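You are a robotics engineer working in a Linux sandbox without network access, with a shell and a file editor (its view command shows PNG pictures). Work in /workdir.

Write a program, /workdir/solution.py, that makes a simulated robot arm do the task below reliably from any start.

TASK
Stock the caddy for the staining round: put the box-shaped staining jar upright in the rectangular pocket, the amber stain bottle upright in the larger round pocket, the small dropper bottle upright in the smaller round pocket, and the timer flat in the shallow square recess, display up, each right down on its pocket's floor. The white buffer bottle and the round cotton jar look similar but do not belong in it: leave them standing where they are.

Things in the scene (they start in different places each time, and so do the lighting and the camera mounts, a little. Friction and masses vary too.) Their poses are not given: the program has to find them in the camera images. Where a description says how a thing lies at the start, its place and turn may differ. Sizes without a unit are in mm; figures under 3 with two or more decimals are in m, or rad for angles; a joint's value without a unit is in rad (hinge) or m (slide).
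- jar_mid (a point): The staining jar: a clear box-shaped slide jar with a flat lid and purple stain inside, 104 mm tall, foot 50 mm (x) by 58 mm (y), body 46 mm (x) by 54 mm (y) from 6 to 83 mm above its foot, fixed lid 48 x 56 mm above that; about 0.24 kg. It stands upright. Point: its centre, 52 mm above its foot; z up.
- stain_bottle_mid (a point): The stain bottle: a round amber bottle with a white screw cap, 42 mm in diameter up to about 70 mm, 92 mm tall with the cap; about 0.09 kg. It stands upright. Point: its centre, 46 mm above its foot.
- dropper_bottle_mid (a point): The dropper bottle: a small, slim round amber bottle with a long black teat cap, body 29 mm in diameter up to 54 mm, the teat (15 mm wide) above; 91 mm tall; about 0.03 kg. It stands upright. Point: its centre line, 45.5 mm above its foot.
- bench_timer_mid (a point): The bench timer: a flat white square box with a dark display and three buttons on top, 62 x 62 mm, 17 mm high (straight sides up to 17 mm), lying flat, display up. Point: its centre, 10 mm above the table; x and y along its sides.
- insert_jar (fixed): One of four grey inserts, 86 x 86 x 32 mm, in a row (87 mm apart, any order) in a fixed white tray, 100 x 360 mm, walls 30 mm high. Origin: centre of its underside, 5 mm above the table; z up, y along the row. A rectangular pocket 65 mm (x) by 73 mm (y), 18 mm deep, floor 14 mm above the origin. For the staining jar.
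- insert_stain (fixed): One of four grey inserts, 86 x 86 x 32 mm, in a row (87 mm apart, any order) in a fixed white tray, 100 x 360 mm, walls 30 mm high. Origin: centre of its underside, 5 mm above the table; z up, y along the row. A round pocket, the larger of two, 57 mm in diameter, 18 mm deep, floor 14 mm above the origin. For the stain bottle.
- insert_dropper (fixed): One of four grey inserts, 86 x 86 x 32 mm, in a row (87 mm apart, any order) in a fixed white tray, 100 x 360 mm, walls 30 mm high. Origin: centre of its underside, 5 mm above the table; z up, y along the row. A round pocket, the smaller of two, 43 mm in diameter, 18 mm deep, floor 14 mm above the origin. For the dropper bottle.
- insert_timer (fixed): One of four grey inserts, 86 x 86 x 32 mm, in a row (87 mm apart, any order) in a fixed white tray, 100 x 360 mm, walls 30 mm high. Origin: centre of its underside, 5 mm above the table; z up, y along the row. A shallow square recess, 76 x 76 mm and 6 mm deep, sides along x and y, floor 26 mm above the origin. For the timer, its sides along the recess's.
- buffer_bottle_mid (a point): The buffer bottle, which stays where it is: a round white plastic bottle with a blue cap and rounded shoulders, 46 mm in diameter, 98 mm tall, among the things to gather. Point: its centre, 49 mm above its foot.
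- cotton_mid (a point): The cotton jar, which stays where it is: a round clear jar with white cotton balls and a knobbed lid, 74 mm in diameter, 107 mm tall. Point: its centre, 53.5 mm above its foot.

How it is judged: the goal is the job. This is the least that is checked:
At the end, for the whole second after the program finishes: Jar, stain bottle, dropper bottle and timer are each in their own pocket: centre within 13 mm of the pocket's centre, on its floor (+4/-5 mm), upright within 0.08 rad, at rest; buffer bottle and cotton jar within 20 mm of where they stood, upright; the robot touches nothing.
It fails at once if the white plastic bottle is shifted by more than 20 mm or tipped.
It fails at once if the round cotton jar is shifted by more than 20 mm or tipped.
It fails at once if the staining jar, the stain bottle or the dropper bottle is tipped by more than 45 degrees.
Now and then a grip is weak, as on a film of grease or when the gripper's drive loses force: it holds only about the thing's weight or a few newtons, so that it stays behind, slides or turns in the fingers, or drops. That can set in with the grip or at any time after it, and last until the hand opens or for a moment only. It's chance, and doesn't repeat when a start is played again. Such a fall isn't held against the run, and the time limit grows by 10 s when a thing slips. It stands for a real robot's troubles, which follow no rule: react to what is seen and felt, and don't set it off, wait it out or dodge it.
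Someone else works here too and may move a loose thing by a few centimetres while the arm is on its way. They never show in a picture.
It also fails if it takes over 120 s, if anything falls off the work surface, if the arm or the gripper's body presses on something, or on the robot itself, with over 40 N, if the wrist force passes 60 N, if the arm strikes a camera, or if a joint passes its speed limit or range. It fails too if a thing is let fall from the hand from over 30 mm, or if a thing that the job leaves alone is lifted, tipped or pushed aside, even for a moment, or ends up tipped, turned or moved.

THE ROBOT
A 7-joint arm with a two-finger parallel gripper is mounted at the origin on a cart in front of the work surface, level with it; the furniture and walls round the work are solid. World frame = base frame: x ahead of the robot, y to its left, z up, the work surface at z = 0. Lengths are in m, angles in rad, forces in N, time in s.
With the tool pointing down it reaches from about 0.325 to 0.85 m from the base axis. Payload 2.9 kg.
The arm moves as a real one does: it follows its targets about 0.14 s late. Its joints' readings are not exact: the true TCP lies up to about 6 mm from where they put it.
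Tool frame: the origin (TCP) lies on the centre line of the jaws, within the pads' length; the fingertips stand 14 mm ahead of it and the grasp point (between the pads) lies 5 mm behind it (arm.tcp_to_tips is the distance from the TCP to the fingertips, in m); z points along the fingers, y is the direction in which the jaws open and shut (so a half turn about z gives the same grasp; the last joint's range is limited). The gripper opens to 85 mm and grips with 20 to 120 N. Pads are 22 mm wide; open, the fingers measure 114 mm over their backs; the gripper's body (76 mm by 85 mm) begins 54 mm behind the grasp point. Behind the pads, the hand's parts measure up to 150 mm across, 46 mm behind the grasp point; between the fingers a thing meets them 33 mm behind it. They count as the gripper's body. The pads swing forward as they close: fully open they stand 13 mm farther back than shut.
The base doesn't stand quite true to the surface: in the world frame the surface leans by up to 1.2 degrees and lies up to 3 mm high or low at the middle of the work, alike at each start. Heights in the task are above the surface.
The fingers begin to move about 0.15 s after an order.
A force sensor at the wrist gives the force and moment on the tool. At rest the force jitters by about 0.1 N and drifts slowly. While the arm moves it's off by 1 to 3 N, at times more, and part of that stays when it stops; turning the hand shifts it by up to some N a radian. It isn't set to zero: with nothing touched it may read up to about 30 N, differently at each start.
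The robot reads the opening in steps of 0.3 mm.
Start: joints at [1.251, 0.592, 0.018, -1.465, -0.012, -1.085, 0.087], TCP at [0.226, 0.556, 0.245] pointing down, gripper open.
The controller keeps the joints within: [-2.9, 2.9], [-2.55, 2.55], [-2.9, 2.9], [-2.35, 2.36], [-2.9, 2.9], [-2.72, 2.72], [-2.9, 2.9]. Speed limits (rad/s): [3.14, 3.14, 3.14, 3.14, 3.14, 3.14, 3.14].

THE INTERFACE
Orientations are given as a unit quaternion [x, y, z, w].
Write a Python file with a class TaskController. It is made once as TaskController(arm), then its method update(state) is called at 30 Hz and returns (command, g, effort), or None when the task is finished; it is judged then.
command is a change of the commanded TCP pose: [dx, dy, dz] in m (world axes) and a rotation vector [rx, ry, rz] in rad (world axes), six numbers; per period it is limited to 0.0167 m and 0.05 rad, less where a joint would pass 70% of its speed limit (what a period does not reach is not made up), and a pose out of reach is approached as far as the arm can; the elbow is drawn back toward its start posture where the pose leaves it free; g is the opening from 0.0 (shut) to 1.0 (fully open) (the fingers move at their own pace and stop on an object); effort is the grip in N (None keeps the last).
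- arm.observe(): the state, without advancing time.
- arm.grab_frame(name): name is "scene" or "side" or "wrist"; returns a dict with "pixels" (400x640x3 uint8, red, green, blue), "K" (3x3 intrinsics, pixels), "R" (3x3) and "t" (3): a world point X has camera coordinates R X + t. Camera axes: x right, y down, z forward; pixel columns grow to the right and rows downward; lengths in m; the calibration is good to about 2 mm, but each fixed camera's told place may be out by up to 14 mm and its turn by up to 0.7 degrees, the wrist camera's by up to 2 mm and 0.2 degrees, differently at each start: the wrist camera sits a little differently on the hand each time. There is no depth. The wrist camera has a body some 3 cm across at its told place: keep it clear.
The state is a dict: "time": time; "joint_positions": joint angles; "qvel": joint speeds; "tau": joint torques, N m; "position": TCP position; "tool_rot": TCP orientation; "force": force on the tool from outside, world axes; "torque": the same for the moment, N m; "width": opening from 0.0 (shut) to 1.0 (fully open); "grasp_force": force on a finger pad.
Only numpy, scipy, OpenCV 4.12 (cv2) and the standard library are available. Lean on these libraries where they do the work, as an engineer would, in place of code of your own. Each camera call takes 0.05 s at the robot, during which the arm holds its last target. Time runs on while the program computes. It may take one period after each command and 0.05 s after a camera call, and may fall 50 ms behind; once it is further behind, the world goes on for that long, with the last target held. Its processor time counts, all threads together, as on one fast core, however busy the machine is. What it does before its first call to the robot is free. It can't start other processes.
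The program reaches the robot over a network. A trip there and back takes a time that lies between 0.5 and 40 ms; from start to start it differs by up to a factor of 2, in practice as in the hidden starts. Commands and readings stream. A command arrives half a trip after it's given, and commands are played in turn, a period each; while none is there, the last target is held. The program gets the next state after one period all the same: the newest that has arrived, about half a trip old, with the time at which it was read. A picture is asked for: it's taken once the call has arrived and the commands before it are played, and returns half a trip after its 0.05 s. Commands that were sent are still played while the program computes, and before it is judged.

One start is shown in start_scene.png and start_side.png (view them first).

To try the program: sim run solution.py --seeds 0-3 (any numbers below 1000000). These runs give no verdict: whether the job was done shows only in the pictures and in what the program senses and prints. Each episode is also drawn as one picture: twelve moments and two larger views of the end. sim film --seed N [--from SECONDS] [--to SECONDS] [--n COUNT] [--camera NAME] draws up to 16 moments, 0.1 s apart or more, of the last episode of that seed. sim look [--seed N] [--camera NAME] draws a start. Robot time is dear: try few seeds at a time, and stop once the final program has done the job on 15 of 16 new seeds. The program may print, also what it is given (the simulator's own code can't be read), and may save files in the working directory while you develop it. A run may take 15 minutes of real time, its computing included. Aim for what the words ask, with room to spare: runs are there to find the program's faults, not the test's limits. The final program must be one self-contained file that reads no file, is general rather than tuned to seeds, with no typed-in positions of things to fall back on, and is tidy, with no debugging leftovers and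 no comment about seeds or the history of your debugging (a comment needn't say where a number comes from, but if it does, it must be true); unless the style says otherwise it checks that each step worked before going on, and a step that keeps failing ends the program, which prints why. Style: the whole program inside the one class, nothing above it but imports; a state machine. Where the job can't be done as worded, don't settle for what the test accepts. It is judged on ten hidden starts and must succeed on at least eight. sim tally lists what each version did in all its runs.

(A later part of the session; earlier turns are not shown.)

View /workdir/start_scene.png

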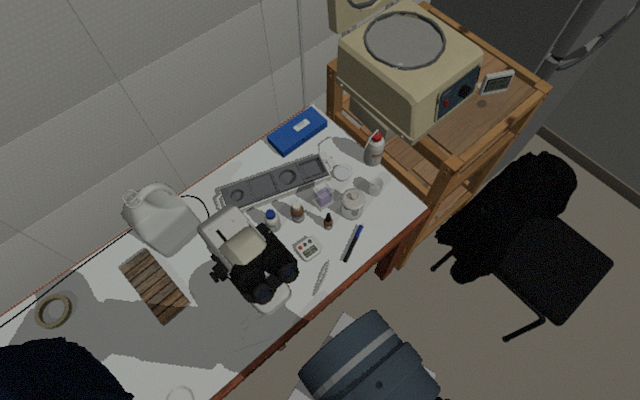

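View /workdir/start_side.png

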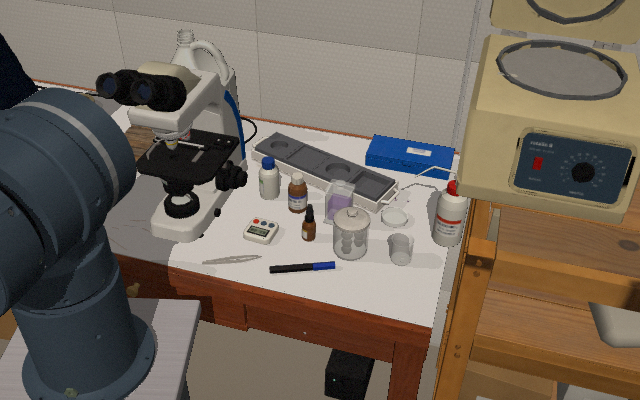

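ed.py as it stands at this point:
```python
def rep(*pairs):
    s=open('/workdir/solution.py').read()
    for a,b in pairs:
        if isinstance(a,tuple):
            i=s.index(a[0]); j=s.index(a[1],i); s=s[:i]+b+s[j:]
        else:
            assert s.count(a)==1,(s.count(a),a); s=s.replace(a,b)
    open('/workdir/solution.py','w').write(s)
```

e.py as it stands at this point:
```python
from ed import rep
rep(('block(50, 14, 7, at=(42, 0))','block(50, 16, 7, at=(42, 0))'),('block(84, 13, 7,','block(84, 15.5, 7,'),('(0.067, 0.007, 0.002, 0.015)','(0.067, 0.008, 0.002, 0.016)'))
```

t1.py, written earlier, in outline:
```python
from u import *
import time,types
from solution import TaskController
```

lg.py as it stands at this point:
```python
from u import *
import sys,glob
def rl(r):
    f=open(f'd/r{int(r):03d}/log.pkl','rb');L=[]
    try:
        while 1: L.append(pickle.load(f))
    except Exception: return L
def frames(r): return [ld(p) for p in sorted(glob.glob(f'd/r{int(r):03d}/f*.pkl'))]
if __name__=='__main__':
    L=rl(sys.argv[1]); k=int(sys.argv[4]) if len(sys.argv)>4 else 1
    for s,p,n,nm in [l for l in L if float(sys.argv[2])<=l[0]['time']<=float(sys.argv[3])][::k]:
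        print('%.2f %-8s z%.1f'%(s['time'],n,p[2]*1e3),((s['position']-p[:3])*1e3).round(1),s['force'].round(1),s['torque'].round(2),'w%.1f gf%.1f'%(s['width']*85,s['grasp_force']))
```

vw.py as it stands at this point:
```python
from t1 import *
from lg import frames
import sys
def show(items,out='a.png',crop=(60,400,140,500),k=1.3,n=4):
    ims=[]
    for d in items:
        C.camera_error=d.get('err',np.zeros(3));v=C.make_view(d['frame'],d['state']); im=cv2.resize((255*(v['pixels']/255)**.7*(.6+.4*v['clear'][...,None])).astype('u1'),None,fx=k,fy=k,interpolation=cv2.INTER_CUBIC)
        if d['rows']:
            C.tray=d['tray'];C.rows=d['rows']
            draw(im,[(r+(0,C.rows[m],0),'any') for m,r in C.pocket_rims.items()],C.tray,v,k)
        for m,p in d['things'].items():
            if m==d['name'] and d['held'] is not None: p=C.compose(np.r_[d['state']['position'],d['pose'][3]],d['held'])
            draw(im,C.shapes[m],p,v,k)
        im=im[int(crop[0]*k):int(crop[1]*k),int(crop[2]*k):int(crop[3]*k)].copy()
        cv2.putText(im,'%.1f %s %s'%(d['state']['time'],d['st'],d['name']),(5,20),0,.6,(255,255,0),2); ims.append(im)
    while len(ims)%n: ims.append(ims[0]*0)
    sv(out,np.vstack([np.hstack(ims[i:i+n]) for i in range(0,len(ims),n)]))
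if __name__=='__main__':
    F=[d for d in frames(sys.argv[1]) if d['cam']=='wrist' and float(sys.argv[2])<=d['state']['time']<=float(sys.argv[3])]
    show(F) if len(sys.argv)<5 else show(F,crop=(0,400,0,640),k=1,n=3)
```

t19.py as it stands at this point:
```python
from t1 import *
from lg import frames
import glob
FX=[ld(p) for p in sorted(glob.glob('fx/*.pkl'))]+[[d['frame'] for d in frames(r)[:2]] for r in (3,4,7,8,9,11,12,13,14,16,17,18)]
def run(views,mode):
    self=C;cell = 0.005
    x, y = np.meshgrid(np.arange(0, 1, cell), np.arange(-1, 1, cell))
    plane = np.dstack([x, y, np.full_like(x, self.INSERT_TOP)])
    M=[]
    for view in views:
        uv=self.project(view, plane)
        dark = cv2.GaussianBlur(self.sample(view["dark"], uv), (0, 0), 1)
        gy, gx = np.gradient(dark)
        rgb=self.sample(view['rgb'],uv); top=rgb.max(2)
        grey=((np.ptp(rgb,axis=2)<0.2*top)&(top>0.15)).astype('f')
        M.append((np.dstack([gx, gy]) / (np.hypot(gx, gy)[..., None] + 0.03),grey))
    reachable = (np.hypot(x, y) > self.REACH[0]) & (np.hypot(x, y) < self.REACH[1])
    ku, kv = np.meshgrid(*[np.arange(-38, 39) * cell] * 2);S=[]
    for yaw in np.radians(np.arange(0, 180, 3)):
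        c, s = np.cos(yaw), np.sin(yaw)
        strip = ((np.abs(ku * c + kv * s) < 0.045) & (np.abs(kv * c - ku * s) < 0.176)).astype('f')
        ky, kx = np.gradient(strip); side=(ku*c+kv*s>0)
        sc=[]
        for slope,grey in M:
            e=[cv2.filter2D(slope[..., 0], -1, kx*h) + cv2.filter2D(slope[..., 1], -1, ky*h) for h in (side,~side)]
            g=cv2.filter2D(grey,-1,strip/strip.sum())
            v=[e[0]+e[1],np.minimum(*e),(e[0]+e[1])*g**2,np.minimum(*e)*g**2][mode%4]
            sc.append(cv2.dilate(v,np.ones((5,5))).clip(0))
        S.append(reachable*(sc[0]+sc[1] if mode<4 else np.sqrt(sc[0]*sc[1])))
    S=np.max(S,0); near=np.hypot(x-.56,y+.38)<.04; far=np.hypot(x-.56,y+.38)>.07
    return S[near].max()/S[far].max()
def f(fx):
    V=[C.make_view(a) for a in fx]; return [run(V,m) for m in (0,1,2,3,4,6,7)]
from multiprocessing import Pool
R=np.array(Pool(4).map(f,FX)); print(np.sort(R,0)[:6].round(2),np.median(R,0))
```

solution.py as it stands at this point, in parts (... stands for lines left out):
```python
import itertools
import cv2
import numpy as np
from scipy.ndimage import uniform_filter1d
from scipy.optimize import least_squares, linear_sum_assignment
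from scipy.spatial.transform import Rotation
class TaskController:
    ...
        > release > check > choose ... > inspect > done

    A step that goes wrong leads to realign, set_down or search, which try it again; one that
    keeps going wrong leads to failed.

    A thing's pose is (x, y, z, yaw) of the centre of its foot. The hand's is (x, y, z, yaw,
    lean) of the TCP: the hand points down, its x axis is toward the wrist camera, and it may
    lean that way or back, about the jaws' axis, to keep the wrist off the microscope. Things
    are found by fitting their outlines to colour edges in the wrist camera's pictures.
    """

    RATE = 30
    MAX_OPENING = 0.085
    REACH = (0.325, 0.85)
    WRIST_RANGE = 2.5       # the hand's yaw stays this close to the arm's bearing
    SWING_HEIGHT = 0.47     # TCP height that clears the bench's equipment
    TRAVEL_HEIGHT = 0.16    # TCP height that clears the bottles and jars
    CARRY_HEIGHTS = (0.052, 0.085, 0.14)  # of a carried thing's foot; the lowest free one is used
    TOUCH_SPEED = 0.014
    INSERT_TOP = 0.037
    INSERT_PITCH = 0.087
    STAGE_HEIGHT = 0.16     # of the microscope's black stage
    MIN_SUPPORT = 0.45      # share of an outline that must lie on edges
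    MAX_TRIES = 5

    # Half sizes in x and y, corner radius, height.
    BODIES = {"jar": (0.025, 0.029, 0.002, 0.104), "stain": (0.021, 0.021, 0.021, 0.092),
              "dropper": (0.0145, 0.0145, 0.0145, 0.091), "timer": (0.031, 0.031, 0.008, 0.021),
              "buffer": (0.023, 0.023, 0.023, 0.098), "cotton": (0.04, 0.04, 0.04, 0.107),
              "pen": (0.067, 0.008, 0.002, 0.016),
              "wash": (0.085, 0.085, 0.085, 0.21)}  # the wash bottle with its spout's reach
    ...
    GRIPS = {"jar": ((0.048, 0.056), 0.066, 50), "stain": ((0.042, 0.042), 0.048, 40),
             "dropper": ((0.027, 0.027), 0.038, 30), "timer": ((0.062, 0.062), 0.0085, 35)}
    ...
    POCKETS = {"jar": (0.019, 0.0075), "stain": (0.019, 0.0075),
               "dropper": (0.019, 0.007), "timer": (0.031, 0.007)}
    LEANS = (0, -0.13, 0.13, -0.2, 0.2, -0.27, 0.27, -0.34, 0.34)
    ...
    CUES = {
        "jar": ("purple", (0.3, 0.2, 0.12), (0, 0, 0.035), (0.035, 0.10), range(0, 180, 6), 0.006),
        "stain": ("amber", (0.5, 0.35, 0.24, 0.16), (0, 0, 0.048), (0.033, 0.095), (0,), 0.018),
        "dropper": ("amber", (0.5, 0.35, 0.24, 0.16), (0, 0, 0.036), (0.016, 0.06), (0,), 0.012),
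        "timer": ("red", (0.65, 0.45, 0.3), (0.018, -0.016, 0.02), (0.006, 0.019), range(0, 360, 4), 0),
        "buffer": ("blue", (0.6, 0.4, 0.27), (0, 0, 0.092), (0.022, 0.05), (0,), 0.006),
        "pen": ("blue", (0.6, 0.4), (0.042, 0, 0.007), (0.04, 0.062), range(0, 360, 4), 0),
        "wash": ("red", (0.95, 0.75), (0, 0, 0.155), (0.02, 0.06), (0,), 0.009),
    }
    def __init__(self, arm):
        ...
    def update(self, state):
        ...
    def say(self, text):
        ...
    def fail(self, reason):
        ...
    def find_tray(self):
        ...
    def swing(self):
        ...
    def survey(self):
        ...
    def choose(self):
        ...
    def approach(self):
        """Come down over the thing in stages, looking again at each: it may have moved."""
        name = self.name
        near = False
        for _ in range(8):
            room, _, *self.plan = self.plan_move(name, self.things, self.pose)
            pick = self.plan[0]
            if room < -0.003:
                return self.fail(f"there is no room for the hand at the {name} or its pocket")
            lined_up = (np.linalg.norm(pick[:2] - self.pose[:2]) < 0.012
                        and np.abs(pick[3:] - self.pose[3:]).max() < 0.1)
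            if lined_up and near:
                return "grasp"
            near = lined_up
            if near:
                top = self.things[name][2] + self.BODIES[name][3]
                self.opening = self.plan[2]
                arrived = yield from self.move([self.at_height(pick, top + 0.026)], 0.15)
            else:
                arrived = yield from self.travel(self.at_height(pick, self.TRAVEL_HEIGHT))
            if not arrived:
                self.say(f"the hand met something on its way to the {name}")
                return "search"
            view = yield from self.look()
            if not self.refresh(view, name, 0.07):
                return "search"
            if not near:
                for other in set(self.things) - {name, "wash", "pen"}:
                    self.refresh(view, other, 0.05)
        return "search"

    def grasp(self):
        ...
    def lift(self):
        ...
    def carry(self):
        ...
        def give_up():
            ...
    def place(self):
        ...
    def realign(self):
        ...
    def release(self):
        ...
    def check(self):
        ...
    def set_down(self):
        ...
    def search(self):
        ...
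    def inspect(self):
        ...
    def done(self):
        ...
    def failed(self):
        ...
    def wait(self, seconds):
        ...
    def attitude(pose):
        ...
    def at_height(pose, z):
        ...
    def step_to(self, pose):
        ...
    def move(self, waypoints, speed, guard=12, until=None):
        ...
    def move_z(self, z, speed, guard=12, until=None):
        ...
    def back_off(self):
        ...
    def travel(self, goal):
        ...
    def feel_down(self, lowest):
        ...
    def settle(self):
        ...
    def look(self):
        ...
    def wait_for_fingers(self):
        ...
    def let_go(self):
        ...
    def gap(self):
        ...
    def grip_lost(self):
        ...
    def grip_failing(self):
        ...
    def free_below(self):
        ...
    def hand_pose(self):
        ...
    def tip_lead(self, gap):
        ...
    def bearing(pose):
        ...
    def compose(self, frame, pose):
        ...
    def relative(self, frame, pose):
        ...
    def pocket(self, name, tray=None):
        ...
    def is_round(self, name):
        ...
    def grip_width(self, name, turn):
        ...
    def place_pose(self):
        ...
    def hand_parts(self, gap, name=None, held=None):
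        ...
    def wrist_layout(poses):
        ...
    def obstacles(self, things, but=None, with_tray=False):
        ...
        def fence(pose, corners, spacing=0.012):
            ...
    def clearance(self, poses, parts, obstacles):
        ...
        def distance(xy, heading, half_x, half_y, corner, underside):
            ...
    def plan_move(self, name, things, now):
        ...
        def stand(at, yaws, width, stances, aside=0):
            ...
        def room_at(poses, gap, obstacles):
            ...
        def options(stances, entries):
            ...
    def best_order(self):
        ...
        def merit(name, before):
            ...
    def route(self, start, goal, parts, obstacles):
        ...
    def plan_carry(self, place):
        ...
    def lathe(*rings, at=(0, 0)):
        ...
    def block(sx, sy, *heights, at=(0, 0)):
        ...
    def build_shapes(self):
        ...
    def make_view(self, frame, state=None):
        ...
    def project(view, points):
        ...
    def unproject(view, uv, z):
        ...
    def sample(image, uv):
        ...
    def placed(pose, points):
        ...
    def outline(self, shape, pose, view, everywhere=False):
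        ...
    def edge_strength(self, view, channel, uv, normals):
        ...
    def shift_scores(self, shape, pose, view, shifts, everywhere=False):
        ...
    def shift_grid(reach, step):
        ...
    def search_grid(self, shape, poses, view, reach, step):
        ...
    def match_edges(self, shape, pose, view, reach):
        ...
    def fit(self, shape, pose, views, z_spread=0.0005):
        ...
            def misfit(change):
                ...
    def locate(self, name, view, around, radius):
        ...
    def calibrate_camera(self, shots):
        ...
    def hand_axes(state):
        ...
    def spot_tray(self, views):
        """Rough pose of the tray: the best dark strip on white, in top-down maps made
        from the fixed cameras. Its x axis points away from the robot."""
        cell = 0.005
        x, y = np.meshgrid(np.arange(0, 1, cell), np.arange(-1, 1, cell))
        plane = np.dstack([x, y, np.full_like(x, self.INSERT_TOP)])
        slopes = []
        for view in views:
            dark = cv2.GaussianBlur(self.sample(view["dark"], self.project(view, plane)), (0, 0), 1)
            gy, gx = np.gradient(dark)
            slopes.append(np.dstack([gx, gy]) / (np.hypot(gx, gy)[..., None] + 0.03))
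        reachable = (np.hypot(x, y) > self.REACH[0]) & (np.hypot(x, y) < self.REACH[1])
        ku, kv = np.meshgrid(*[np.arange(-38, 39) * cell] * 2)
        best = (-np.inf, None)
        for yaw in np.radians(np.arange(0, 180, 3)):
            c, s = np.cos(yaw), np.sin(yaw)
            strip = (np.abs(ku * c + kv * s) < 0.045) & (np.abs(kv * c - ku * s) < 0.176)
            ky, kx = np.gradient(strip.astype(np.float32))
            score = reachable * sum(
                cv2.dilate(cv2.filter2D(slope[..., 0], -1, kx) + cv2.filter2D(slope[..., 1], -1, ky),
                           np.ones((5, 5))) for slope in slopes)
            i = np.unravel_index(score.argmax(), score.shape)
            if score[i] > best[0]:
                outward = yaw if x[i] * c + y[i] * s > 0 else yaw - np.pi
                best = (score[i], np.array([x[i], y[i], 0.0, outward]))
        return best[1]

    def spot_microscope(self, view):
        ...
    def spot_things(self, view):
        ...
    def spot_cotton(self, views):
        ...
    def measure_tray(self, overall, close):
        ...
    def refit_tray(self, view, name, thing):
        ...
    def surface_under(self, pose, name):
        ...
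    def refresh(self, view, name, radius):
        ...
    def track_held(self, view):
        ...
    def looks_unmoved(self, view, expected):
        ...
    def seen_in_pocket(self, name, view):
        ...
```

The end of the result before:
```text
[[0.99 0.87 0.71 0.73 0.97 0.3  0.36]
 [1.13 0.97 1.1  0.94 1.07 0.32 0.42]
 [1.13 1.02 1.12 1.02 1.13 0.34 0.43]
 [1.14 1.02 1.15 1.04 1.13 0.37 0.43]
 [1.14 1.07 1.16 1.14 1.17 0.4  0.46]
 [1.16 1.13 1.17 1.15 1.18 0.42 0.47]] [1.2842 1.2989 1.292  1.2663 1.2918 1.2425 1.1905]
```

```bash
cd /workdir && sed -i 's/far=np.hypot(x-.56,y+.38)>.07/far=np.hypot(x-.56,y+.38)>.2/; s/return S\[near\].max()\/S\[far\].max()/return S[near].max()\/S[far].max(),S[near].max()\/S[np.hypot(x-.56,y+.38)>.05].max()/; s/grey=((np.ptp.*/grey=((np.ptp(rgb,axis=2)<0.4*top)\&(top>0.15)).astype("f")/; s/np.sort(R,0)\[:6\].round(2)/np.sort(R,0)[:4].round(2).T/' t19.py; OMP_NUM_THREADS=1 python3 t19.py
```

```text
[[[0.99 1.13 1.13 1.14]
  [0.87 0.97 1.02 1.02]
  [1.51 1.51 1.72 1.74]
  [1.18 1.41 1.41 1.43]
  [0.97 1.07 1.13 1.13]
  [1.41 1.52 1.76 1.76]
  [1.36 1.37 1.43 1.48]]

 [[0.99 1.08 1.13 1.13]
  [0.87 0.97 1.02 1.02]
  [1.09 1.17 1.19 1.2 ]
  [1.07 1.07 1.08 1.11]
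  [0.97 1.07 1.13 1.13]
  [1.11 1.17 1.2  1.2 ]
  [1.07 1.09 1.12 1.12]]] [[1.3089 1.2661]
 [1.4302 1.2356]
 [1.9596 1.3003]
 [1.8938 1.2725]
 [1.3259 1.2747]
 [2.0462 1.3031]
 [2.0958 1.2788]]
```

```bash
cd /workdir && cat > e.py <<'E'
from ed import rep
rep(('the best dark strip on white, in top-down maps made\n        from','the best grey strip on white, in top-down maps made\n        from'),
(('        slopes = []\n','        reachable = '),'''        maps = []
        for view in views:
            uv = self.project(view, plane)
            gy, gx = np.gradient(cv2.GaussianBlur(self.sample(view["dark"], uv), (0, 0), 1))
            size = np.hypot(gx, gy) + 0.03
            rgb = self.sample(view["rgb"], uv)
            grey = (np.ptp(rgb, axis=2) < 0.4 * rgb.max(2)) & (rgb.max(2) > 0.15)
            maps.append((gx / size, gy / size, grey.astype(np.float32)))
'''),
(('            strip = (np.abs(ku','            i = np.unravel_index(score.argmax(), score.shape)'),'''            strip = np.float32((np.abs(ku * c + kv * s) < 0.045) & (np.abs(kv * c - ku * s) < 0.176))
            ky, kx = np.gradient(strip)
            score = reachable * sum(
                cv2.dilate((cv2.filter2D(gx, -1, kx) + cv2.filter2D(gy, -1, ky))
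                           * cv2.filter2D(grey, -1, strip / strip.sum()) ** 2, np.ones((5, 5)))
                for gx, gy, grey in maps)
'''))
E
python3 e.py; cat > t20.py <<'E'
from t1 import *
from lg import frames
import glob
FX=[ld(p) for p in sorted(glob.glob('fx/*.pkl'))]+[[d['frame'] for d in frames(r)[:2]] for r in (3,4,7,8,9,11,12,13,14,16,17,18)]
t=time.process_time();R=np.array([C.spot_tray([C.make_view(a) for a in fx]) for fx in FX]);print(R.min(0),R.max(0),(time.process_time()-t)/len(FX))
E
python3 t20.py
cat > tail_s.py <<'E'
_B2=TaskController
class TaskController(_B2):
    def choose(s):
        T=dict(s.things);out=[]
        for n in s.best_order():
            r=s.plan_move(n,T,s.pose);out.append((n,round(r[0]*1000),round(r[2][4],2)));T[n]=s.pocket(n)
        s.say(f"{s.tries['survey']} {out} {sorted(s.things)}"); s.arm.grab_frame('wrist')
        return
        yield
E
cat solution.py tail.py tail_s.py > dev_s.py; sim run dev_s.py --seeds 24,100-110 | grep -v "peaks\|printed\|drawn"
```

```text
[ 0.525  -0.395   0.     -0.6283] [ 0.575  -0.355   0.     -0.4712] 1.2549008757222222
seed 24: ran (15.12 s, 3.48 s of it while the program computed)
    /workdir/d/r020
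      12.3 s  1 [('timer', 17, np.float64(0.0)), ('dropper', 15, np.float64(0.0)), ('jar', 20, np.float64(0.0)), ('stain', 20, np.float64(0.2))] ['buffer', 'cotton', 'dropper', 'jar', 'pen', 'stain', 'timer', 'wash']
seed 100: ran (15.27 s, 3.82 s of it while the program computed)
    /workdir/d/r022
      12.2 s  1 [('stain', 13, np.float64(0.0)), ('dropper', 11, np.float64(0.0)), ('jar', 19, np.float64(0.2)), ('timer', 13, np.float64(-0.2))] ['buffer', 'cotton', 'dropper', 'jar', 'pen', 'stain', 'timer', 'wash']
seed 101: ran (15.49 s, 3.63 s of it while the program computed)
    /workdir/d/r021
      12.6 s  1 [('stain', 20, np.float64(0.0)), ('jar', 26, np.float64(0.0)), ('dropper', 20, np.float64(0.0)), ('timer', 12, np.float64(-0.2))] ['buffer', 'cotton', 'dropper', 'jar', 'pen', 'stain', 'timer', 'wash']
seed 102: ran (14.67 s, 3.38 s of it while the program computed)
    /workdir/d/r019
      12.0 s  1 [('dropper', 17, np.float64(0.0)), ('stain', 20, np.float64(0.0)), ('jar', 24, np.float64(0.13)), ('timer', 19, np.float64(0.0))] ['buffer', 'cotton', 'dropper', 'jar', 'pen', 'stain', 'timer', 'wash']
seed 103: ran (15.49 s, 3.78 s of it while the program computed)
    /workdir/d/r023
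      12.4 s  1 [('jar', 28, np.float64(0.0)), ('dropper', 18, np.float64(0.0)), ('stain', 20, np.float64(0.2)), ('timer', 24, np.float64(-0.13))] ['buffer', 'cotton', 'dropper', 'jar', 'pen', 'stain', 'timer', 'wash']
seed 104: ran (15.14 s, 3.8 s of it while the program computed)
    /workdir/d/r024
      12.1 s  1 [('jar', 13, np.float64(0.0)), ('stain', 20, np.float64(-0.13)), ('timer', 4, np.float64(0.13)), ('dropper', 15, np.float64(0.0))] ['buffer', 'cotton', 'dropper', 'jar', 'pen', 'stain', 'timer', 'wash']
seed 105: ran (15.4 s, 3.61 s of it while the program computed)
    /workdir/d/r025
      12.6 s  1 [('stain', 19, np.float64(0.0)), ('dropper', 19, np.float64(0.0)), ('jar', 19, np.float64(0.0)), ('timer', 12, np.float64(0.2))] ['buffer', 'cotton', 'dropper', 'jar', 'pen', 'stain', 'timer', 'wash']
seed 106: ran (15.2 s, 3.5 s of it while the program computed)
    /workdir/d/r026
      12.5 s  1 [('jar', 25, np.float64(0.0)), ('dropper', 21, np.float64(0.0)), ('timer', 13, np.float64(-0.27)), ('stain', 20, np.float64(0.0))] ['buffer', 'cotton', 'dropper', 'jar', 'pen', 'stain', 'timer', 'wash']
seed 107: ran (15.3 s, 3.59 s of it while the program computed)
    /workdir/d/r027
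      12.4 s  1 [('jar', 11, np.float64(0.13)), ('stain', 20, np.float64(0.0)), ('dropper', 17, np.float64(0.0)), ('timer', 20, np.float64(0.0))] ['buffer', 'cotton', 'dropper', 'jar', 'pen', 'stain', 'timer', 'wash']
seed 108: ran (14.98 s, 3.54 s of it while the program computed)
    /workdir/d/r028
      12.2 s  1 [('jar', 22, np.float64(0.0)), ('dropper', 20, np.float64(0.0)), ('stain', 20, np.float64(0.0)), ('timer', 20, np.float64(0.0))] ['buffer', 'cotton', 'dropper', 'jar', 'pen', 'stain', 'timer', 'wash']
seed 109: ran (15.09 s, 3.82 s of it while the program computed)
    /workdir/d/r029
      12.1 s  1 [('jar', 17, np.float64(0.0)), ('stain', 20, np.float64(0.0)), ('dropper', 20, np.float64(0.0)), ('timer', 19, np.float64(0.2))] ['buffer', 'cotton', 'dropper', 'jar', 'pen', 'stain', 'timer']
seed 110: ran (15.58 s, 3.99 s of it while the program computed)
    /workdir/d/r030
      12.4 s  1 [('stain', 12, np.float64(-0.2)), ('dropper', 21, np.float64(0.13)), ('jar', 38, np.float64(0.0)), ('timer', 20, np.float64(0.0))] ['buffer', 'cotton', 'dropper', 'jar', 'pen', 'stain', 'timer', 'wash']
12 run
```

```bash
cd /workdir && cat > t21.py <<'E'
from t1 import *
from lg import frames
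import sys
A=[];B=[]
for r in map(int,sys.argv[1:]):
    F=frames(r); e=F[-1]; S=[f for f in F if f['st']=='survey']; C.camera_error=e['err']; C.tray=e['tray'];C.rows=e['rows']
    v=C.make_view(S[-3]['frame'],S[-3]['state']); k=1.2
    im=cv2.resize((255*(v['pixels']/255)**.7).astype('u1'),None,fx=k,fy=k)
    for m,p in e['things'].items(): draw(im,C.shapes[m],p,v,k)
    draw(im,C.shapes['microscope'],e['scope'],v,k)
    for m in C.rows: cv2.putText(im,m[0].upper(),tuple((C.project(v,C.pocket(m)[:3])*k+(-6,8)).astype(int)),0,.7,(255,0,0),2)
    A.append(cv2.putText(im[:340,130:],str(r),(5,20),0,.7,(255,255,0),2)); print(r,e['scope'],e['tray'],(e['err']*1000).round(1))
while len(A)%3: A.append(A[0]*0)
sv('a.png',np.vstack([np.hstack(A[i:i+3]) for i in range(0,len(A),3)]))
E
python3 t21.py $(seq 19 30)
```

View /workdir/a.png

```text
19 [ 0.4435 -0.212   0.     -0.2536] [ 0.5572 -0.3776  0.0006 -0.5705] [-0.4 -0.5 -2.4]
20 [ 0.4495 -0.2119  0.     -0.254 ] [ 0.561  -0.383   0.0008 -0.5406] [ 0.4  0.8 -1.2]
21 [ 0.4389 -0.2112 -0.     -0.254 ] [ 0.5728 -0.3847  0.0011 -0.5273] [-1.8 -0.8 -0.1]
22 [ 0.4451 -0.2124  0.     -0.2583] [ 0.5708 -0.3776  0.0007 -0.6092] [-2.5 -0.5 -0.6]
23 [ 0.445  -0.2132  0.     -0.2559] [ 0.56   -0.3887  0.0007 -0.4943] [-2.  -1.6 -0.8]
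24 [ 0.4447 -0.212   0.     -0.2549] [ 0.5708 -0.3749  0.0005 -0.5944] [-2.2 -0.2 -0.3]
25 [ 0.4469 -0.2149  0.     -0.2541] [ 0.567  -0.3656  0.0005 -0.5383] [-0.7 -2.5 -0.3]
26 [ 0.4462 -0.2128  0.     -0.2581] [ 0.5737 -0.3942  0.0005 -0.55  ] [-1.  -0.9  0.1]
27 [ 0.4472 -0.2134  0.     -0.2562] [ 0.5677 -0.3808  0.0008 -0.5088] [-1.2 -1.2 -1.3]
28 [ 0.4452 -0.2122  0.     -0.2578] [ 0.5715 -0.3767  0.0003 -0.5658] [-2.5 -0.6 -1.5]
29 [ 0.4422 -0.2142  0.     -0.2546] [ 0.5651 -0.3707  0.0012 -0.5687] [-0.8 -2.5 -0.4]
30 [ 0.4393 -0.2108  0.     -0.254 ] [ 0.5732 -0.3803  0.0002 -0.5445] [-2.3 -0.7  0.3]
```

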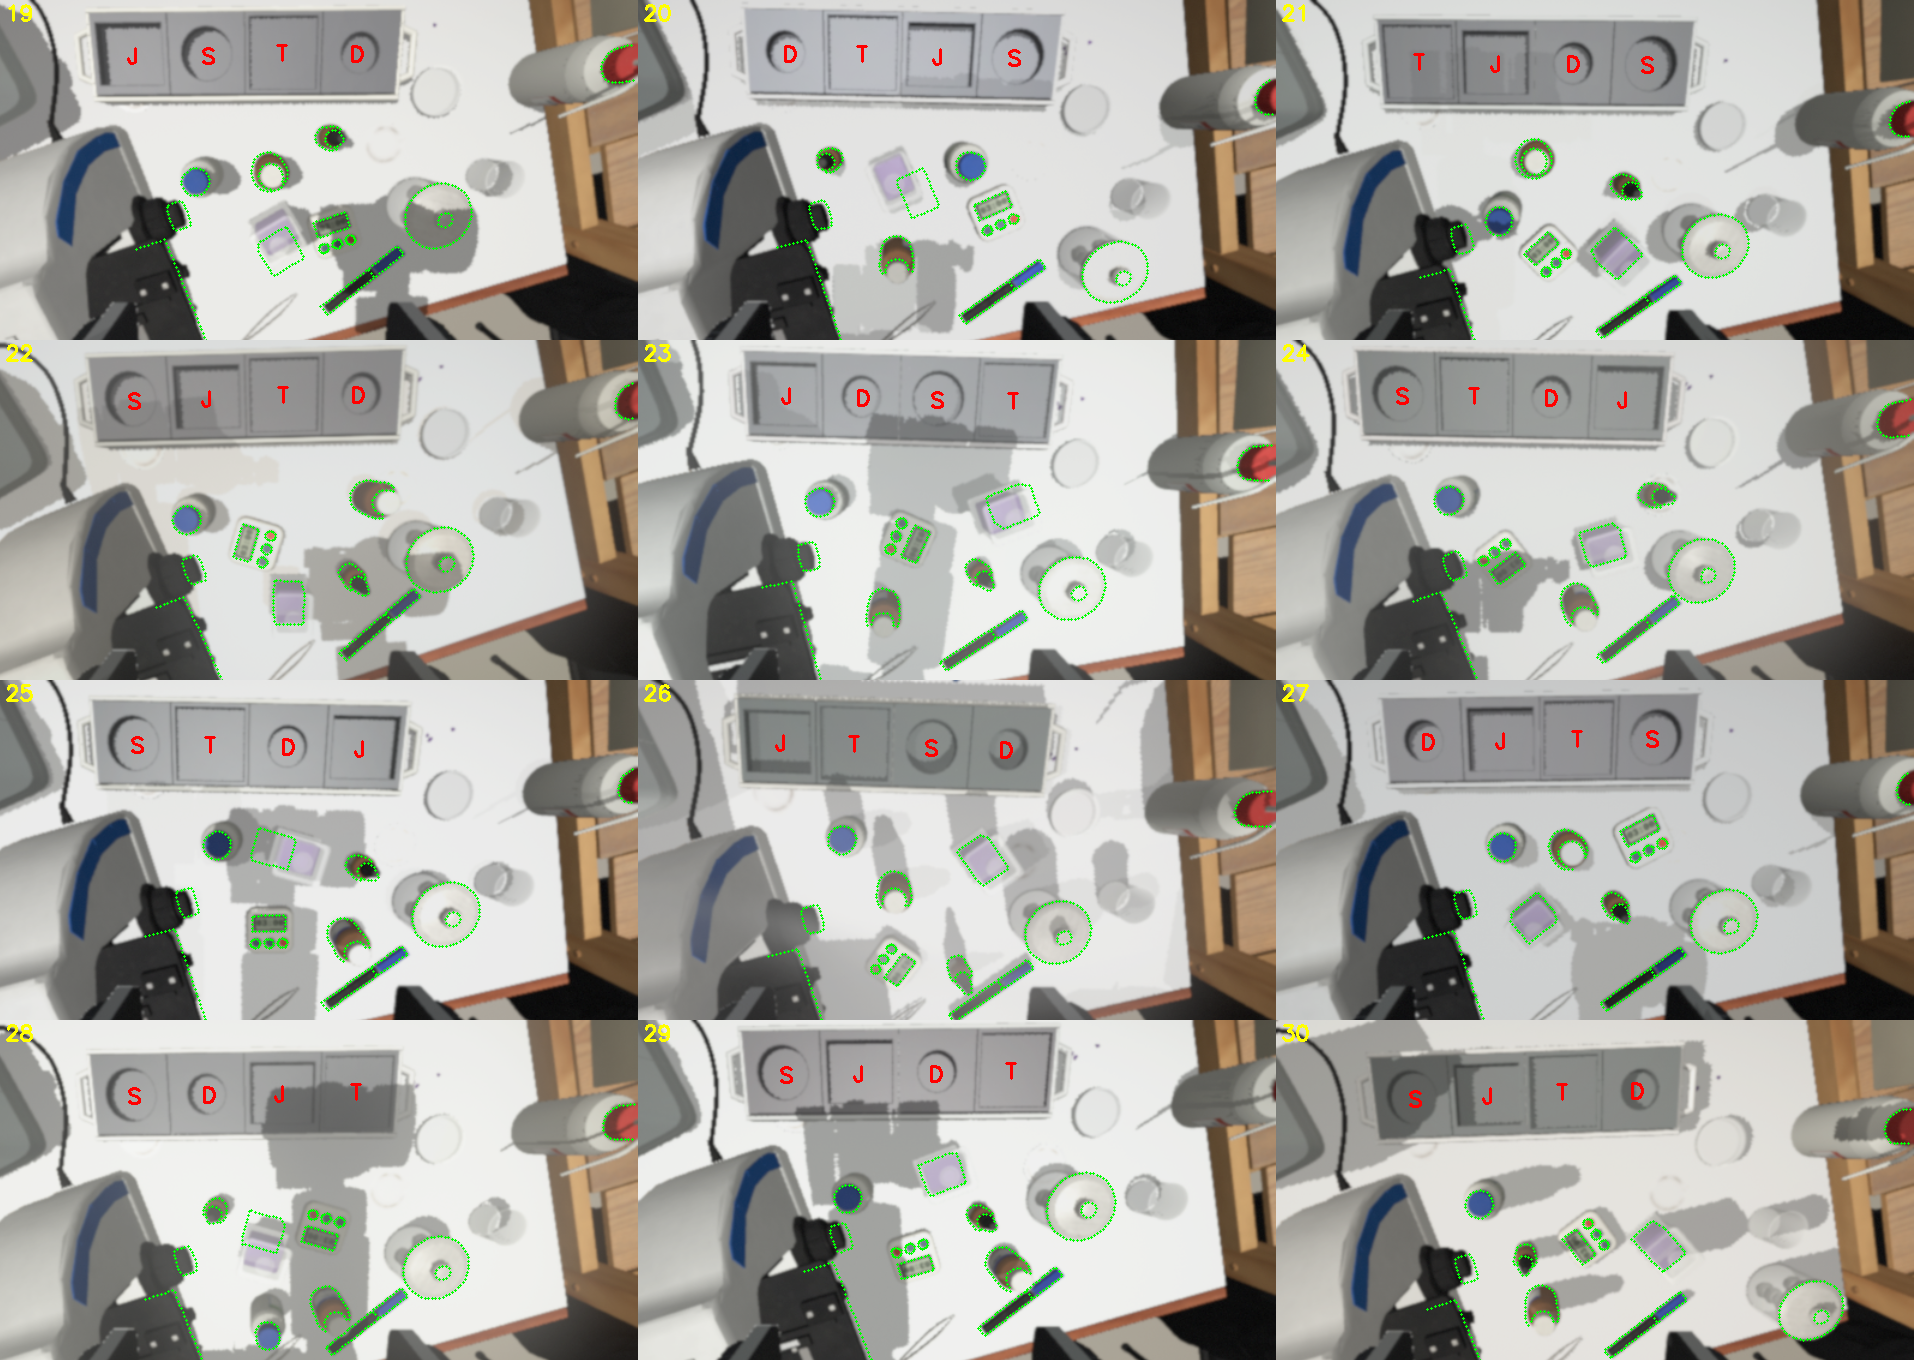

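```bash
cd /workdir && sed "s/S\[-3\]/S[-1]/g" t21.py > t22.py; python3 t22.py 19 20 23 25 28 29 >/dev/null
```

View /workdir/a.png

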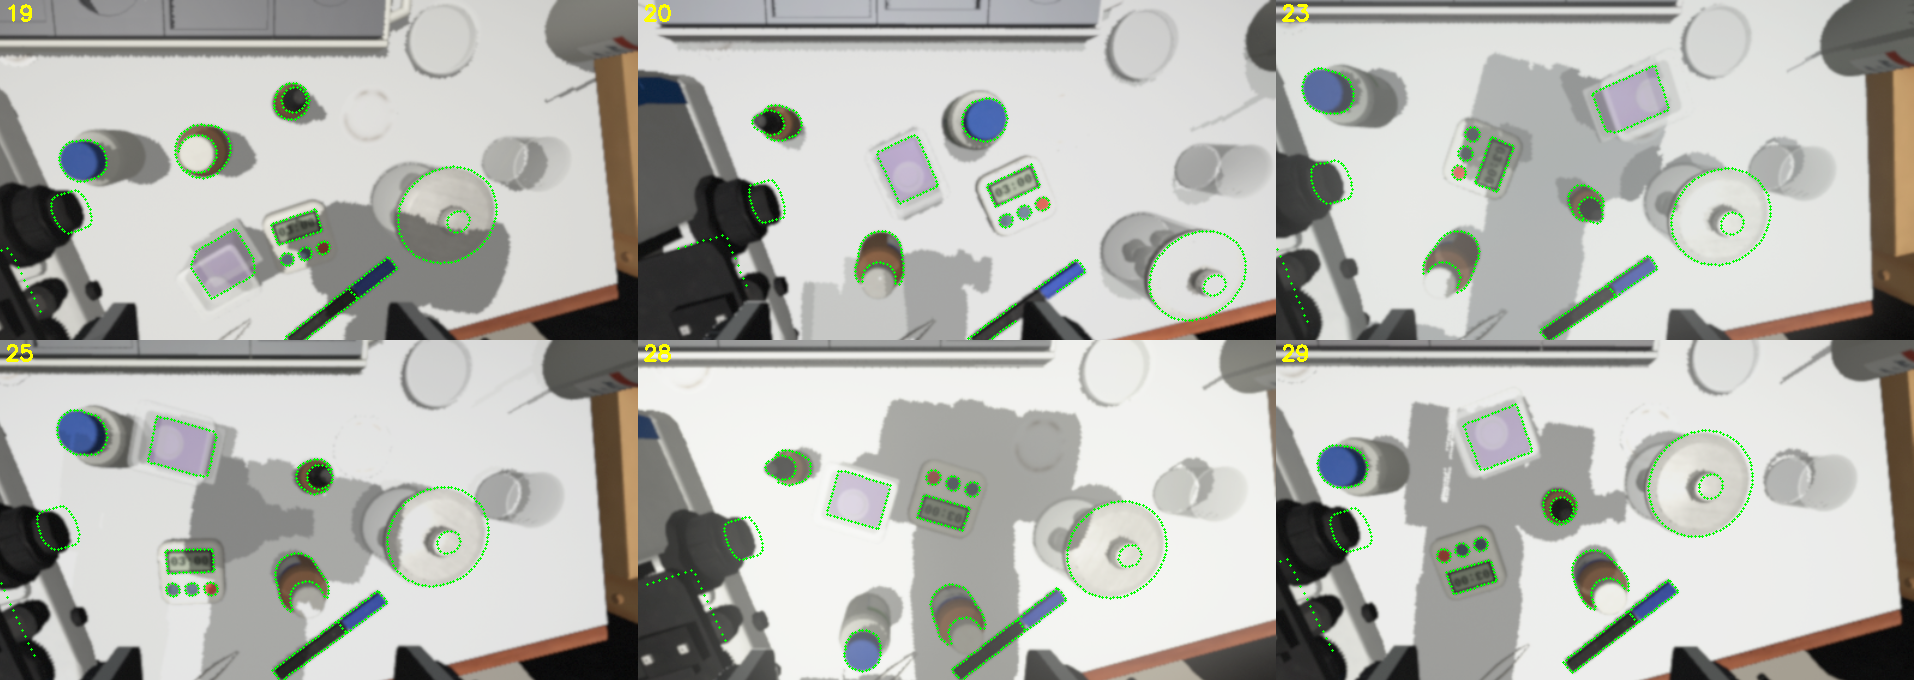

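```bash
cd /workdir && cat > e.py <<'E'
from ed import rep
rep(('''            if not near:
                for other in set(self.things) - {name, "wash", "pen"}:
                    self.refresh(view, other, 0.05)
''','''            for other in set(self.things) - {name, "wash", "pen"}:
                self.refresh(view, other, 0.05)
'''))
E
python3 e.py; cat > tail_d.py <<'E'
_B2=TaskController
class TaskController(_B2):
    dropped=None
    def update(s,st):
        r=_B2.update(s,st)
        if s.dropped is None: s.dropped={}; s.k=0; s.rng=np.random.default_rng(int(abs(st['force'][0])*1000))
        if s.running.__name__=='carry' and s.name not in s.dropped and len(s.dropped)<3:
            s.k+=1
            if s.k>s.rng.integers(12,45): s.dropped[s.name]=st['time']; s.k=0; s.note('DROP',s.pose)
        if r and s.name in s.dropped and st['time']-s.dropped[s.name]<.25: return r[0],(s.held_gap+.006)/.085,r[2]
        return r
E
cat solution.py tail.py tail_d.py > dev_d.py; sim run dev_d.py --seeds 102,108; grep -h "DROP\|SAY\|held\|set_down\|search" d/r031/txt d/r032/txt
```

```text
seed 102: ran (27.34 s, 3.98 s of it while the program computed)
  peaks (forces smoothed over 0.04 s; joint_speed as a share of its limit): {'wrist_N': 17.48, 'joint_speed': 0.23}; upsets: ['jar was moved 26 mm at 9.7 s']
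  printed:
    /workdir/d/r031
      21.0 s  the dropper slipped over its pocket
      25.6 s  giving up: the dropper is not found standing upright
seed 108: stopped at 21.32 s: the force at the wrist passed 60 N (21.32 s, 3.52 s of it while the program computed)
  peaks (forces smoothed over 0.04 s; joint_speed as a share of its limit): {'wrist_N': 63.53, 'joint_speed': 0.3}; upsets: ['jar was moved 27 mm at 9.6 s']
  printed:
    /workdir/d/r032
seed 102 drawn, picture: /workdir/pics/film_63_102.png
seed 108 drawn, picture: /workdir/pics/film_63_108.png
2 run
 18.77   held 0.0 [ 0.219 -1.091 -0.786 12.75 ] sup 0.81
 19.73   held 0.0 [ 0.315 -1.047 -0.98  22.313] sup 0.82
 20.40 DROP [ 0.472 -0.471  0.103 -0.832  0.   ]
 20.97   held 0.03641214250292399 [ 2.926 -2.358  5.534  2.019] sup 0.35
 20.97 SAY the dropper slipped over its pocket
 20.97 set_down dropper [ 0.487 -0.487  0.103 -0.832  0.   ] gap 0.0135 gf 0.0
 21.30   held -0.00463623309505129 [ 2.61  -2.204  1.872 -2.56 ] sup 0.42
 21.30 search dropper [ 0.487 -0.487  0.103 -0.832  0.   ] gap 0.0000 gf 0.0
 25.62 SAY giving up: the dropper is not found standing upright
 19.35   held 0.0 [-0.089  0.651 -1.414 -1.932] sup 0.77
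 20.25   held 0.0 [-0.241  0.633 -1.913 -3.09 ] sup 0.78
 20.91 DROP [ 0.481 -0.355  0.129  0.85   0.   ]
```

```bash
cd /workdir && python3 lg.py 32 20.8 21.5; python3 lg.py 31 20.3 21.4 2;  sim film --seed 102 --from 20.2 --to 22 --n 12 --camera side;  sim film --seed 108 --from 20.6 --to 21.4 --n 8 --camera side; python3 vw.py 31 20 26 x
```

```text
20.81 carry    z128.7 [-19.9  20.    2.6] [ 5.5  5.9 -8.9] [ 0.15 -0.05  0.04] w46.4 gf51.6
20.84 carry    z128.7 [-20.3  20.2   2.2] [ 5.7  4.6 -9.2] [ 0.14 -0.06  0.04] w46.4 gf51.6
20.88 carry    z128.7 [-20.5  20.3   1.9] [ 5.4  4.8 -9.6] [ 0.12 -0.06  0.04] w46.4 gf51.6
20.91 carry    z128.7 [-20.6  20.3   1.7] [ 4.5  4.7 -9.1] [ 0.12 -0.06  0.03] w46.4 gf51.6
20.94 carry    z128.7 [-20.7  20.2   1.6] [ 5.6  3.7 -9.4] [ 0.1  -0.06  0.03] w46.4 gf51.6
20.98 carry    z128.7 [-20.8  20.3   1.5] [ 6.3  3.8 -9.7] [ 0.1  -0.07  0.04] w46.4 gf51.6
21.01 carry    z128.7 [-20.9  20.3   1.5] [ 6.   4.8 -9.2] [ 0.11 -0.07  0.04] w46.4 gf51.6
21.04 carry    z128.7 [-20.9  20.3   1.4] [ 6.9  3.8 -9.2] [ 0.11 -0.08  0.04] w46.4 gf51.6
21.07 carry    z128.7 [-20.9  20.3   1.4] [ 5.9  4.6 -9.3] [ 0.11 -0.07  0.04] w46.4 gf51.6
21.11 carry    z128.7 [-21.   20.4   1.4] [ 5.3  4.2 -5.9] [ 0.14 -0.05  0.04] w50.0 gf0.0
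21.14 carry    z128.7 [-20.9  20.2   1.5] [ 5.4  4.8 -5.7] [ 0.12 -0.08  0.04] w52.2 gf0.0
21.18 carry    z128.7 [-21.1  20.2   1.7] [ 6.4  3.3 -6.3] [0.78 2.29 0.31] w52.5 gf8.0
21.21 carry    z128.7 [-22.1  20.5   1.6] [0.3 3.8 5.6] [0.58 1.03 0.12] w52.5 gf6.2
21.24 carry    z129.4 [-13.3  11.8   1.4] [-7.9 18.2 30.8] [3.88 3.38 0.06] w52.5 gf19.6
21.27 carry    z130.1 [-4.4  3.9  1.7] [-10.8  27.6  42.7] [ 5.82  4.18 -0.07] w52.5 gf25.9
20.30 carry    z103.0 [-16.8  20.5   4.5] [ 5.4 -3.3 -1.3] [ 0.01  0.02 -0.  ] w25.5 gf29.5
20.37 carry    z103.0 [-17.3  20.9   3.8] [ 4.4 -4.8 -1.1] [-0.01 -0.   -0.  ] w25.5 gf29.5
20.43 carry    z103.0 [-16.6  19.9   3.4] [ 5.1 -4.2 -0.5] [-0.02 -0.   -0.  ] w25.5 gf29.5
20.50 carry    z103.0 [-14.6  17.4   3.2] [ 5.2 -5.  -0.3] [-0.03 -0.01  0.  ] w25.5 gf29.5
20.57 carry    z103.0 [-11.7  13.8   2.9] [ 5.1 -4.8  0.1] [-0.04 -0.02 -0.  ] w25.5 gf29.5
20.63 carry    z103.0 [-8.5  9.8  2.5] [ 5.4 -4.7  0.3] [-0.05 -0.03 -0.  ] w31.3 gf0.0
20.70 carry    z103.0 [-5.3  5.8  2.2] [ 6.4 -4.4 -0.5] [-0.05 -0.02 -0.01] w31.6 gf0.0
20.77 place    z103.0 [-2.4  2.2  1.8] [ 5.7 -3.6 -0.8] [-0.05 -0.03 -0.01] w31.6 gf0.0
20.83 place    z103.0 [-0.7  0.3  1.3] [ 5.3 -4.2 -0.7] [-0.05 -0.03 -0.01] w31.6 gf0.0
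20.90 place    z103.0 [-0.2 -0.2  0.8] [ 5.3 -3.9 -0.8] [-0.03 -0.01 -0.  ] w23.4 gf0.0
20.97 set_down z103.0 [-0.1 -0.   0.7] [ 5.4 -3.5 -0.5] [-0.02 -0.   -0.01] w13.5 gf0.0
21.17 set_down z103.0 [0.1 0.  0.7] [ 5.5 -3.4 -0.4] [-0.01 -0.   -0.01] w0.0 gf0.0
21.23 set_down z103.0 [ 0.2 -0.1  0.8] [ 5.3 -3.7 -0.2] [-0.02 -0.   -0.01] w0.0 gf0.0
21.30 search   z103.4 [ 0.2 -0.1  0.2] [ 5.3 -3.6 -0.5] [-0.02 -0.   -0.  ] w0.0 gf0.0
picture: /workdir/pics/part_4_102.png
picture: /workdir/pics/part_5_108.png
```

View /workdir/a.png

View /workdir/pics/part_5_108.png

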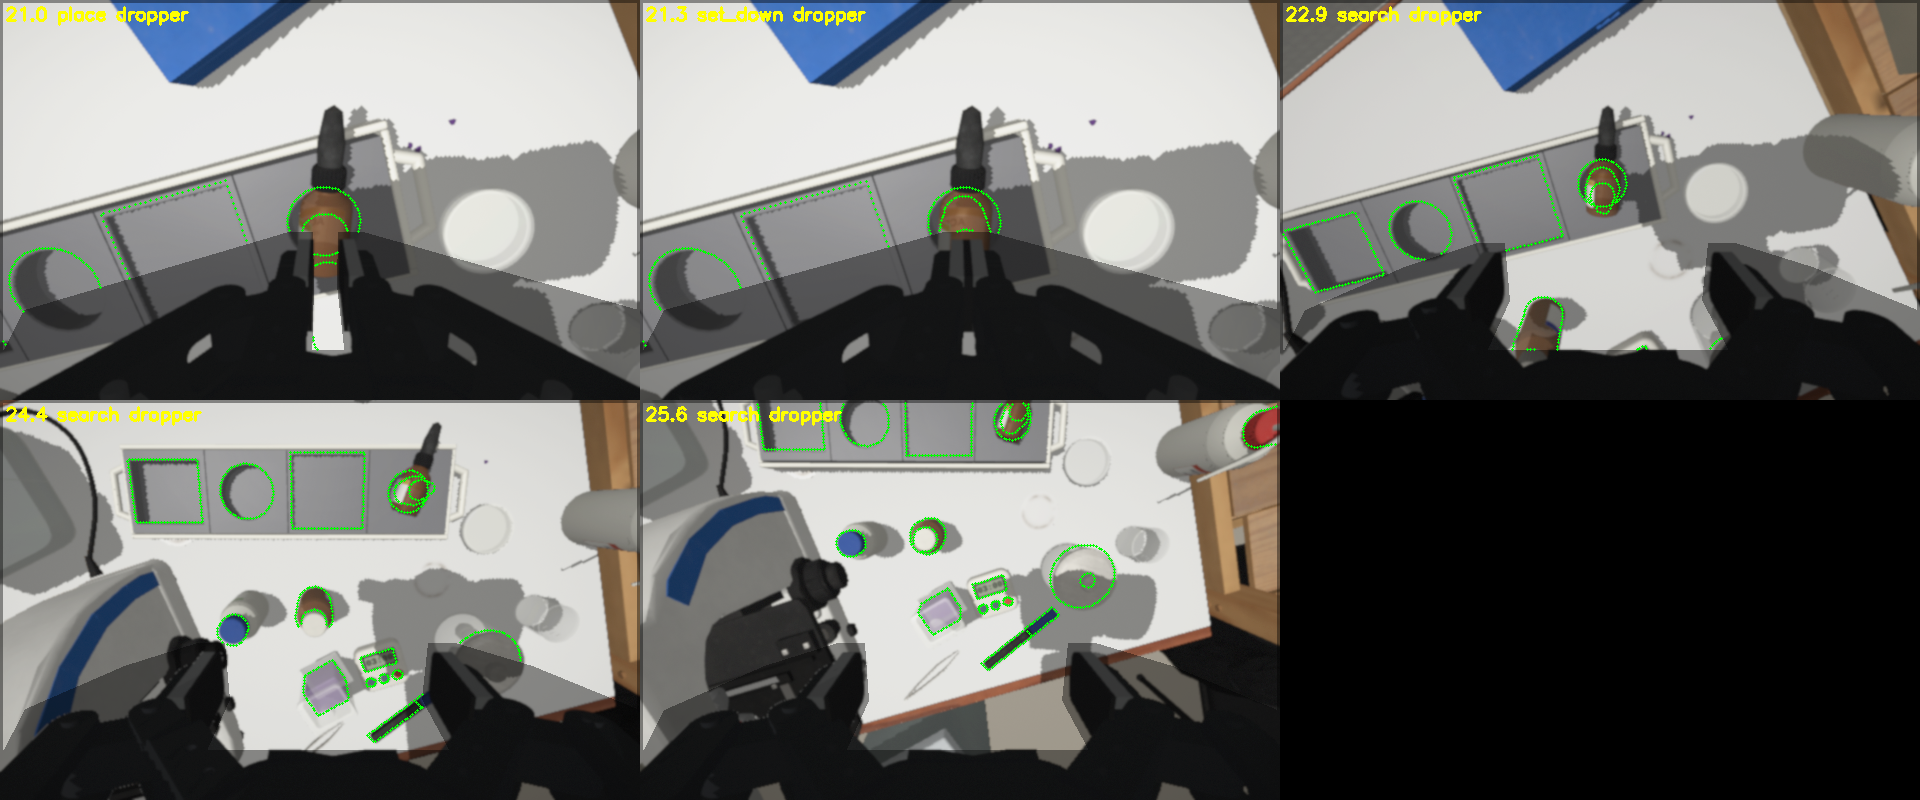

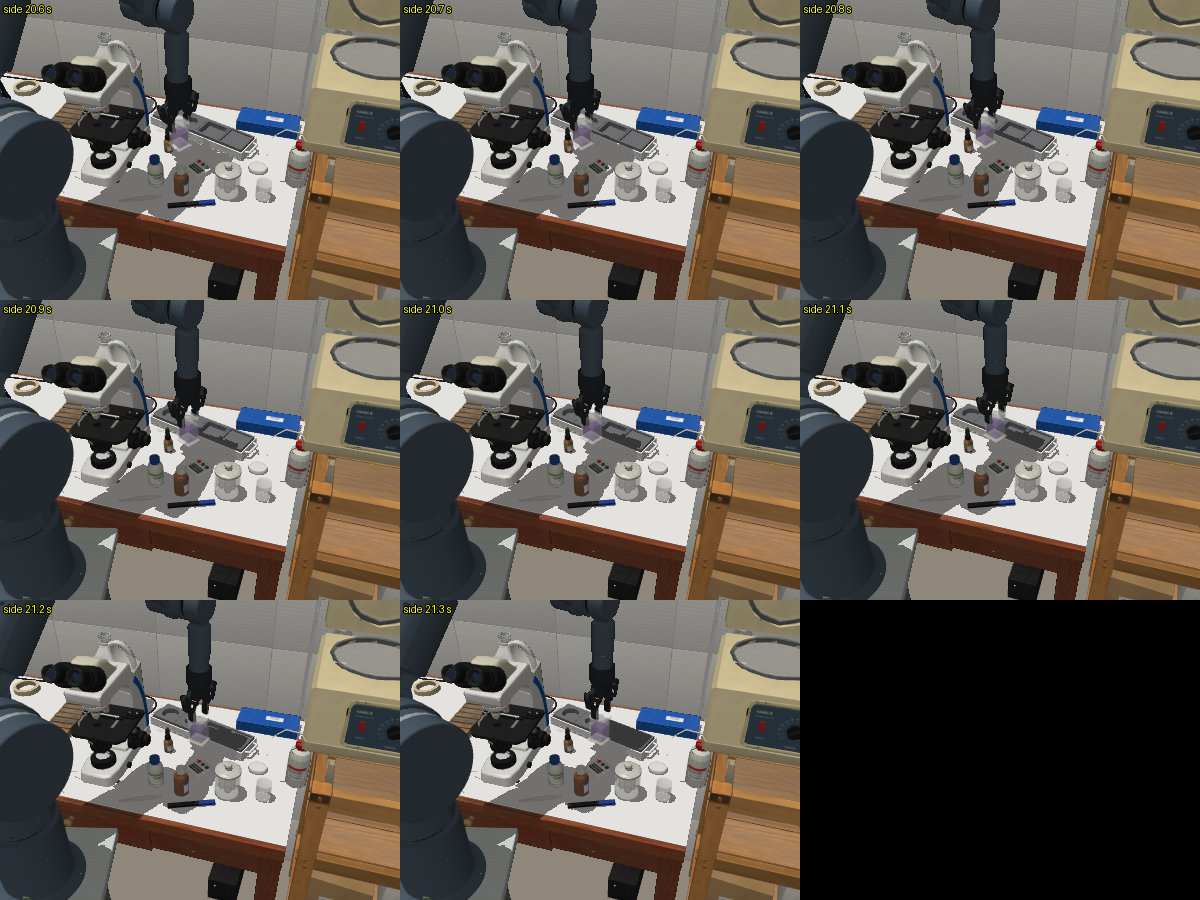

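```bash
cd /workdir && cat > t23.py <<'E'
from lg import *
import sys
n=0
for r in (list(map(int,sys.argv[1:])) or [*range(0,16),17,18]):
    L=rl(r); i=0
    while i<len(L):
        if L[i][0]['grasp_force']>15 and L[i][2]=='grasp':
            j=i
            while j<len(L)-1 and not (L[j][2] in('release','choose','search','approach','failed','check')): j+=1
            S=L[i:j]; t=np.array([l[0]['time'] for l in S])-S[0][0]['time']; g=np.array([l[0]['grasp_force'] for l in S]); w=np.array([l[0]['width']*85 for l in S]); n+=1
            k=np.nonzero((g<.6*g[:8].max())&(t>.05))[0]
            if len(k): print(r,S[0][3],'t %.1f..%.1f of %.1f'%(t[k[0]],t[k[-1]],t[-1]),S[k[0]][2],'gf',np.median(g[k]).round(1),'n',len(k))
            elif np.ptp(w[10:])>.5: print(r,S[0][3],'gap',w[10],w[-1],t[10+np.nonzero(np.abs(w[10:]-w[10])>.4)[0][:1]])
            i=j
        i+=1
print(n)
E
python3 t23.py
```

```text
0 stain t 0.3..1.2 of 1.2 lift gf 4.9 n 30
2 dropper t 2.2..2.5 of 2.5 set_down gf 0.0 n 9
2 jar t 0.3..9.2 of 9.2 lift gf 30.1 n 262
3 dropper t 0.2..1.6 of 1.6 grasp gf 1.5 n 21
3 timer t 0.2..1.9 of 1.9 grasp gf 3.1 n 27
4 timer t 0.2..2.1 of 2.1 grasp gf 7.6 n 45
5 timer t 0.3..1.9 of 1.9 grasp gf 13.5 n 25
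5 timer t 3.3..3.3 of 14.9 carry gf 8.9 n 2
6 dropper t 0.4..0.6 of 0.6 grasp gf 0.0 n 9
6 dropper t 0.4..0.6 of 0.6 grasp gf 0.0 n 9
6 dropper t 0.4..0.6 of 0.6 grasp gf 0.0 n 9
6 dropper t 0.4..0.6 of 0.6 grasp gf 0.0 n 9
7 dropper t 0.2..1.6 of 1.6 grasp gf 0.5 n 29
7 stain t 4.7..4.8 of 6.3 place gf 5.9 n 3
9 stain t 0.7..1.6 of 1.6 set_down gf 6.8 n 26
11 dropper t 0.2..2.2 of 2.2 grasp gf 7.7 n 56
14 stain t 0.2..2.7 of 2.7 grasp gf 9.2 n 63
18 dropper t 0.3..2.2 of 2.2 grasp gf 4.3 n 27
18 dropper t 0.2..2.3 of 2.3 grasp gf 1.5 n 58
74
```

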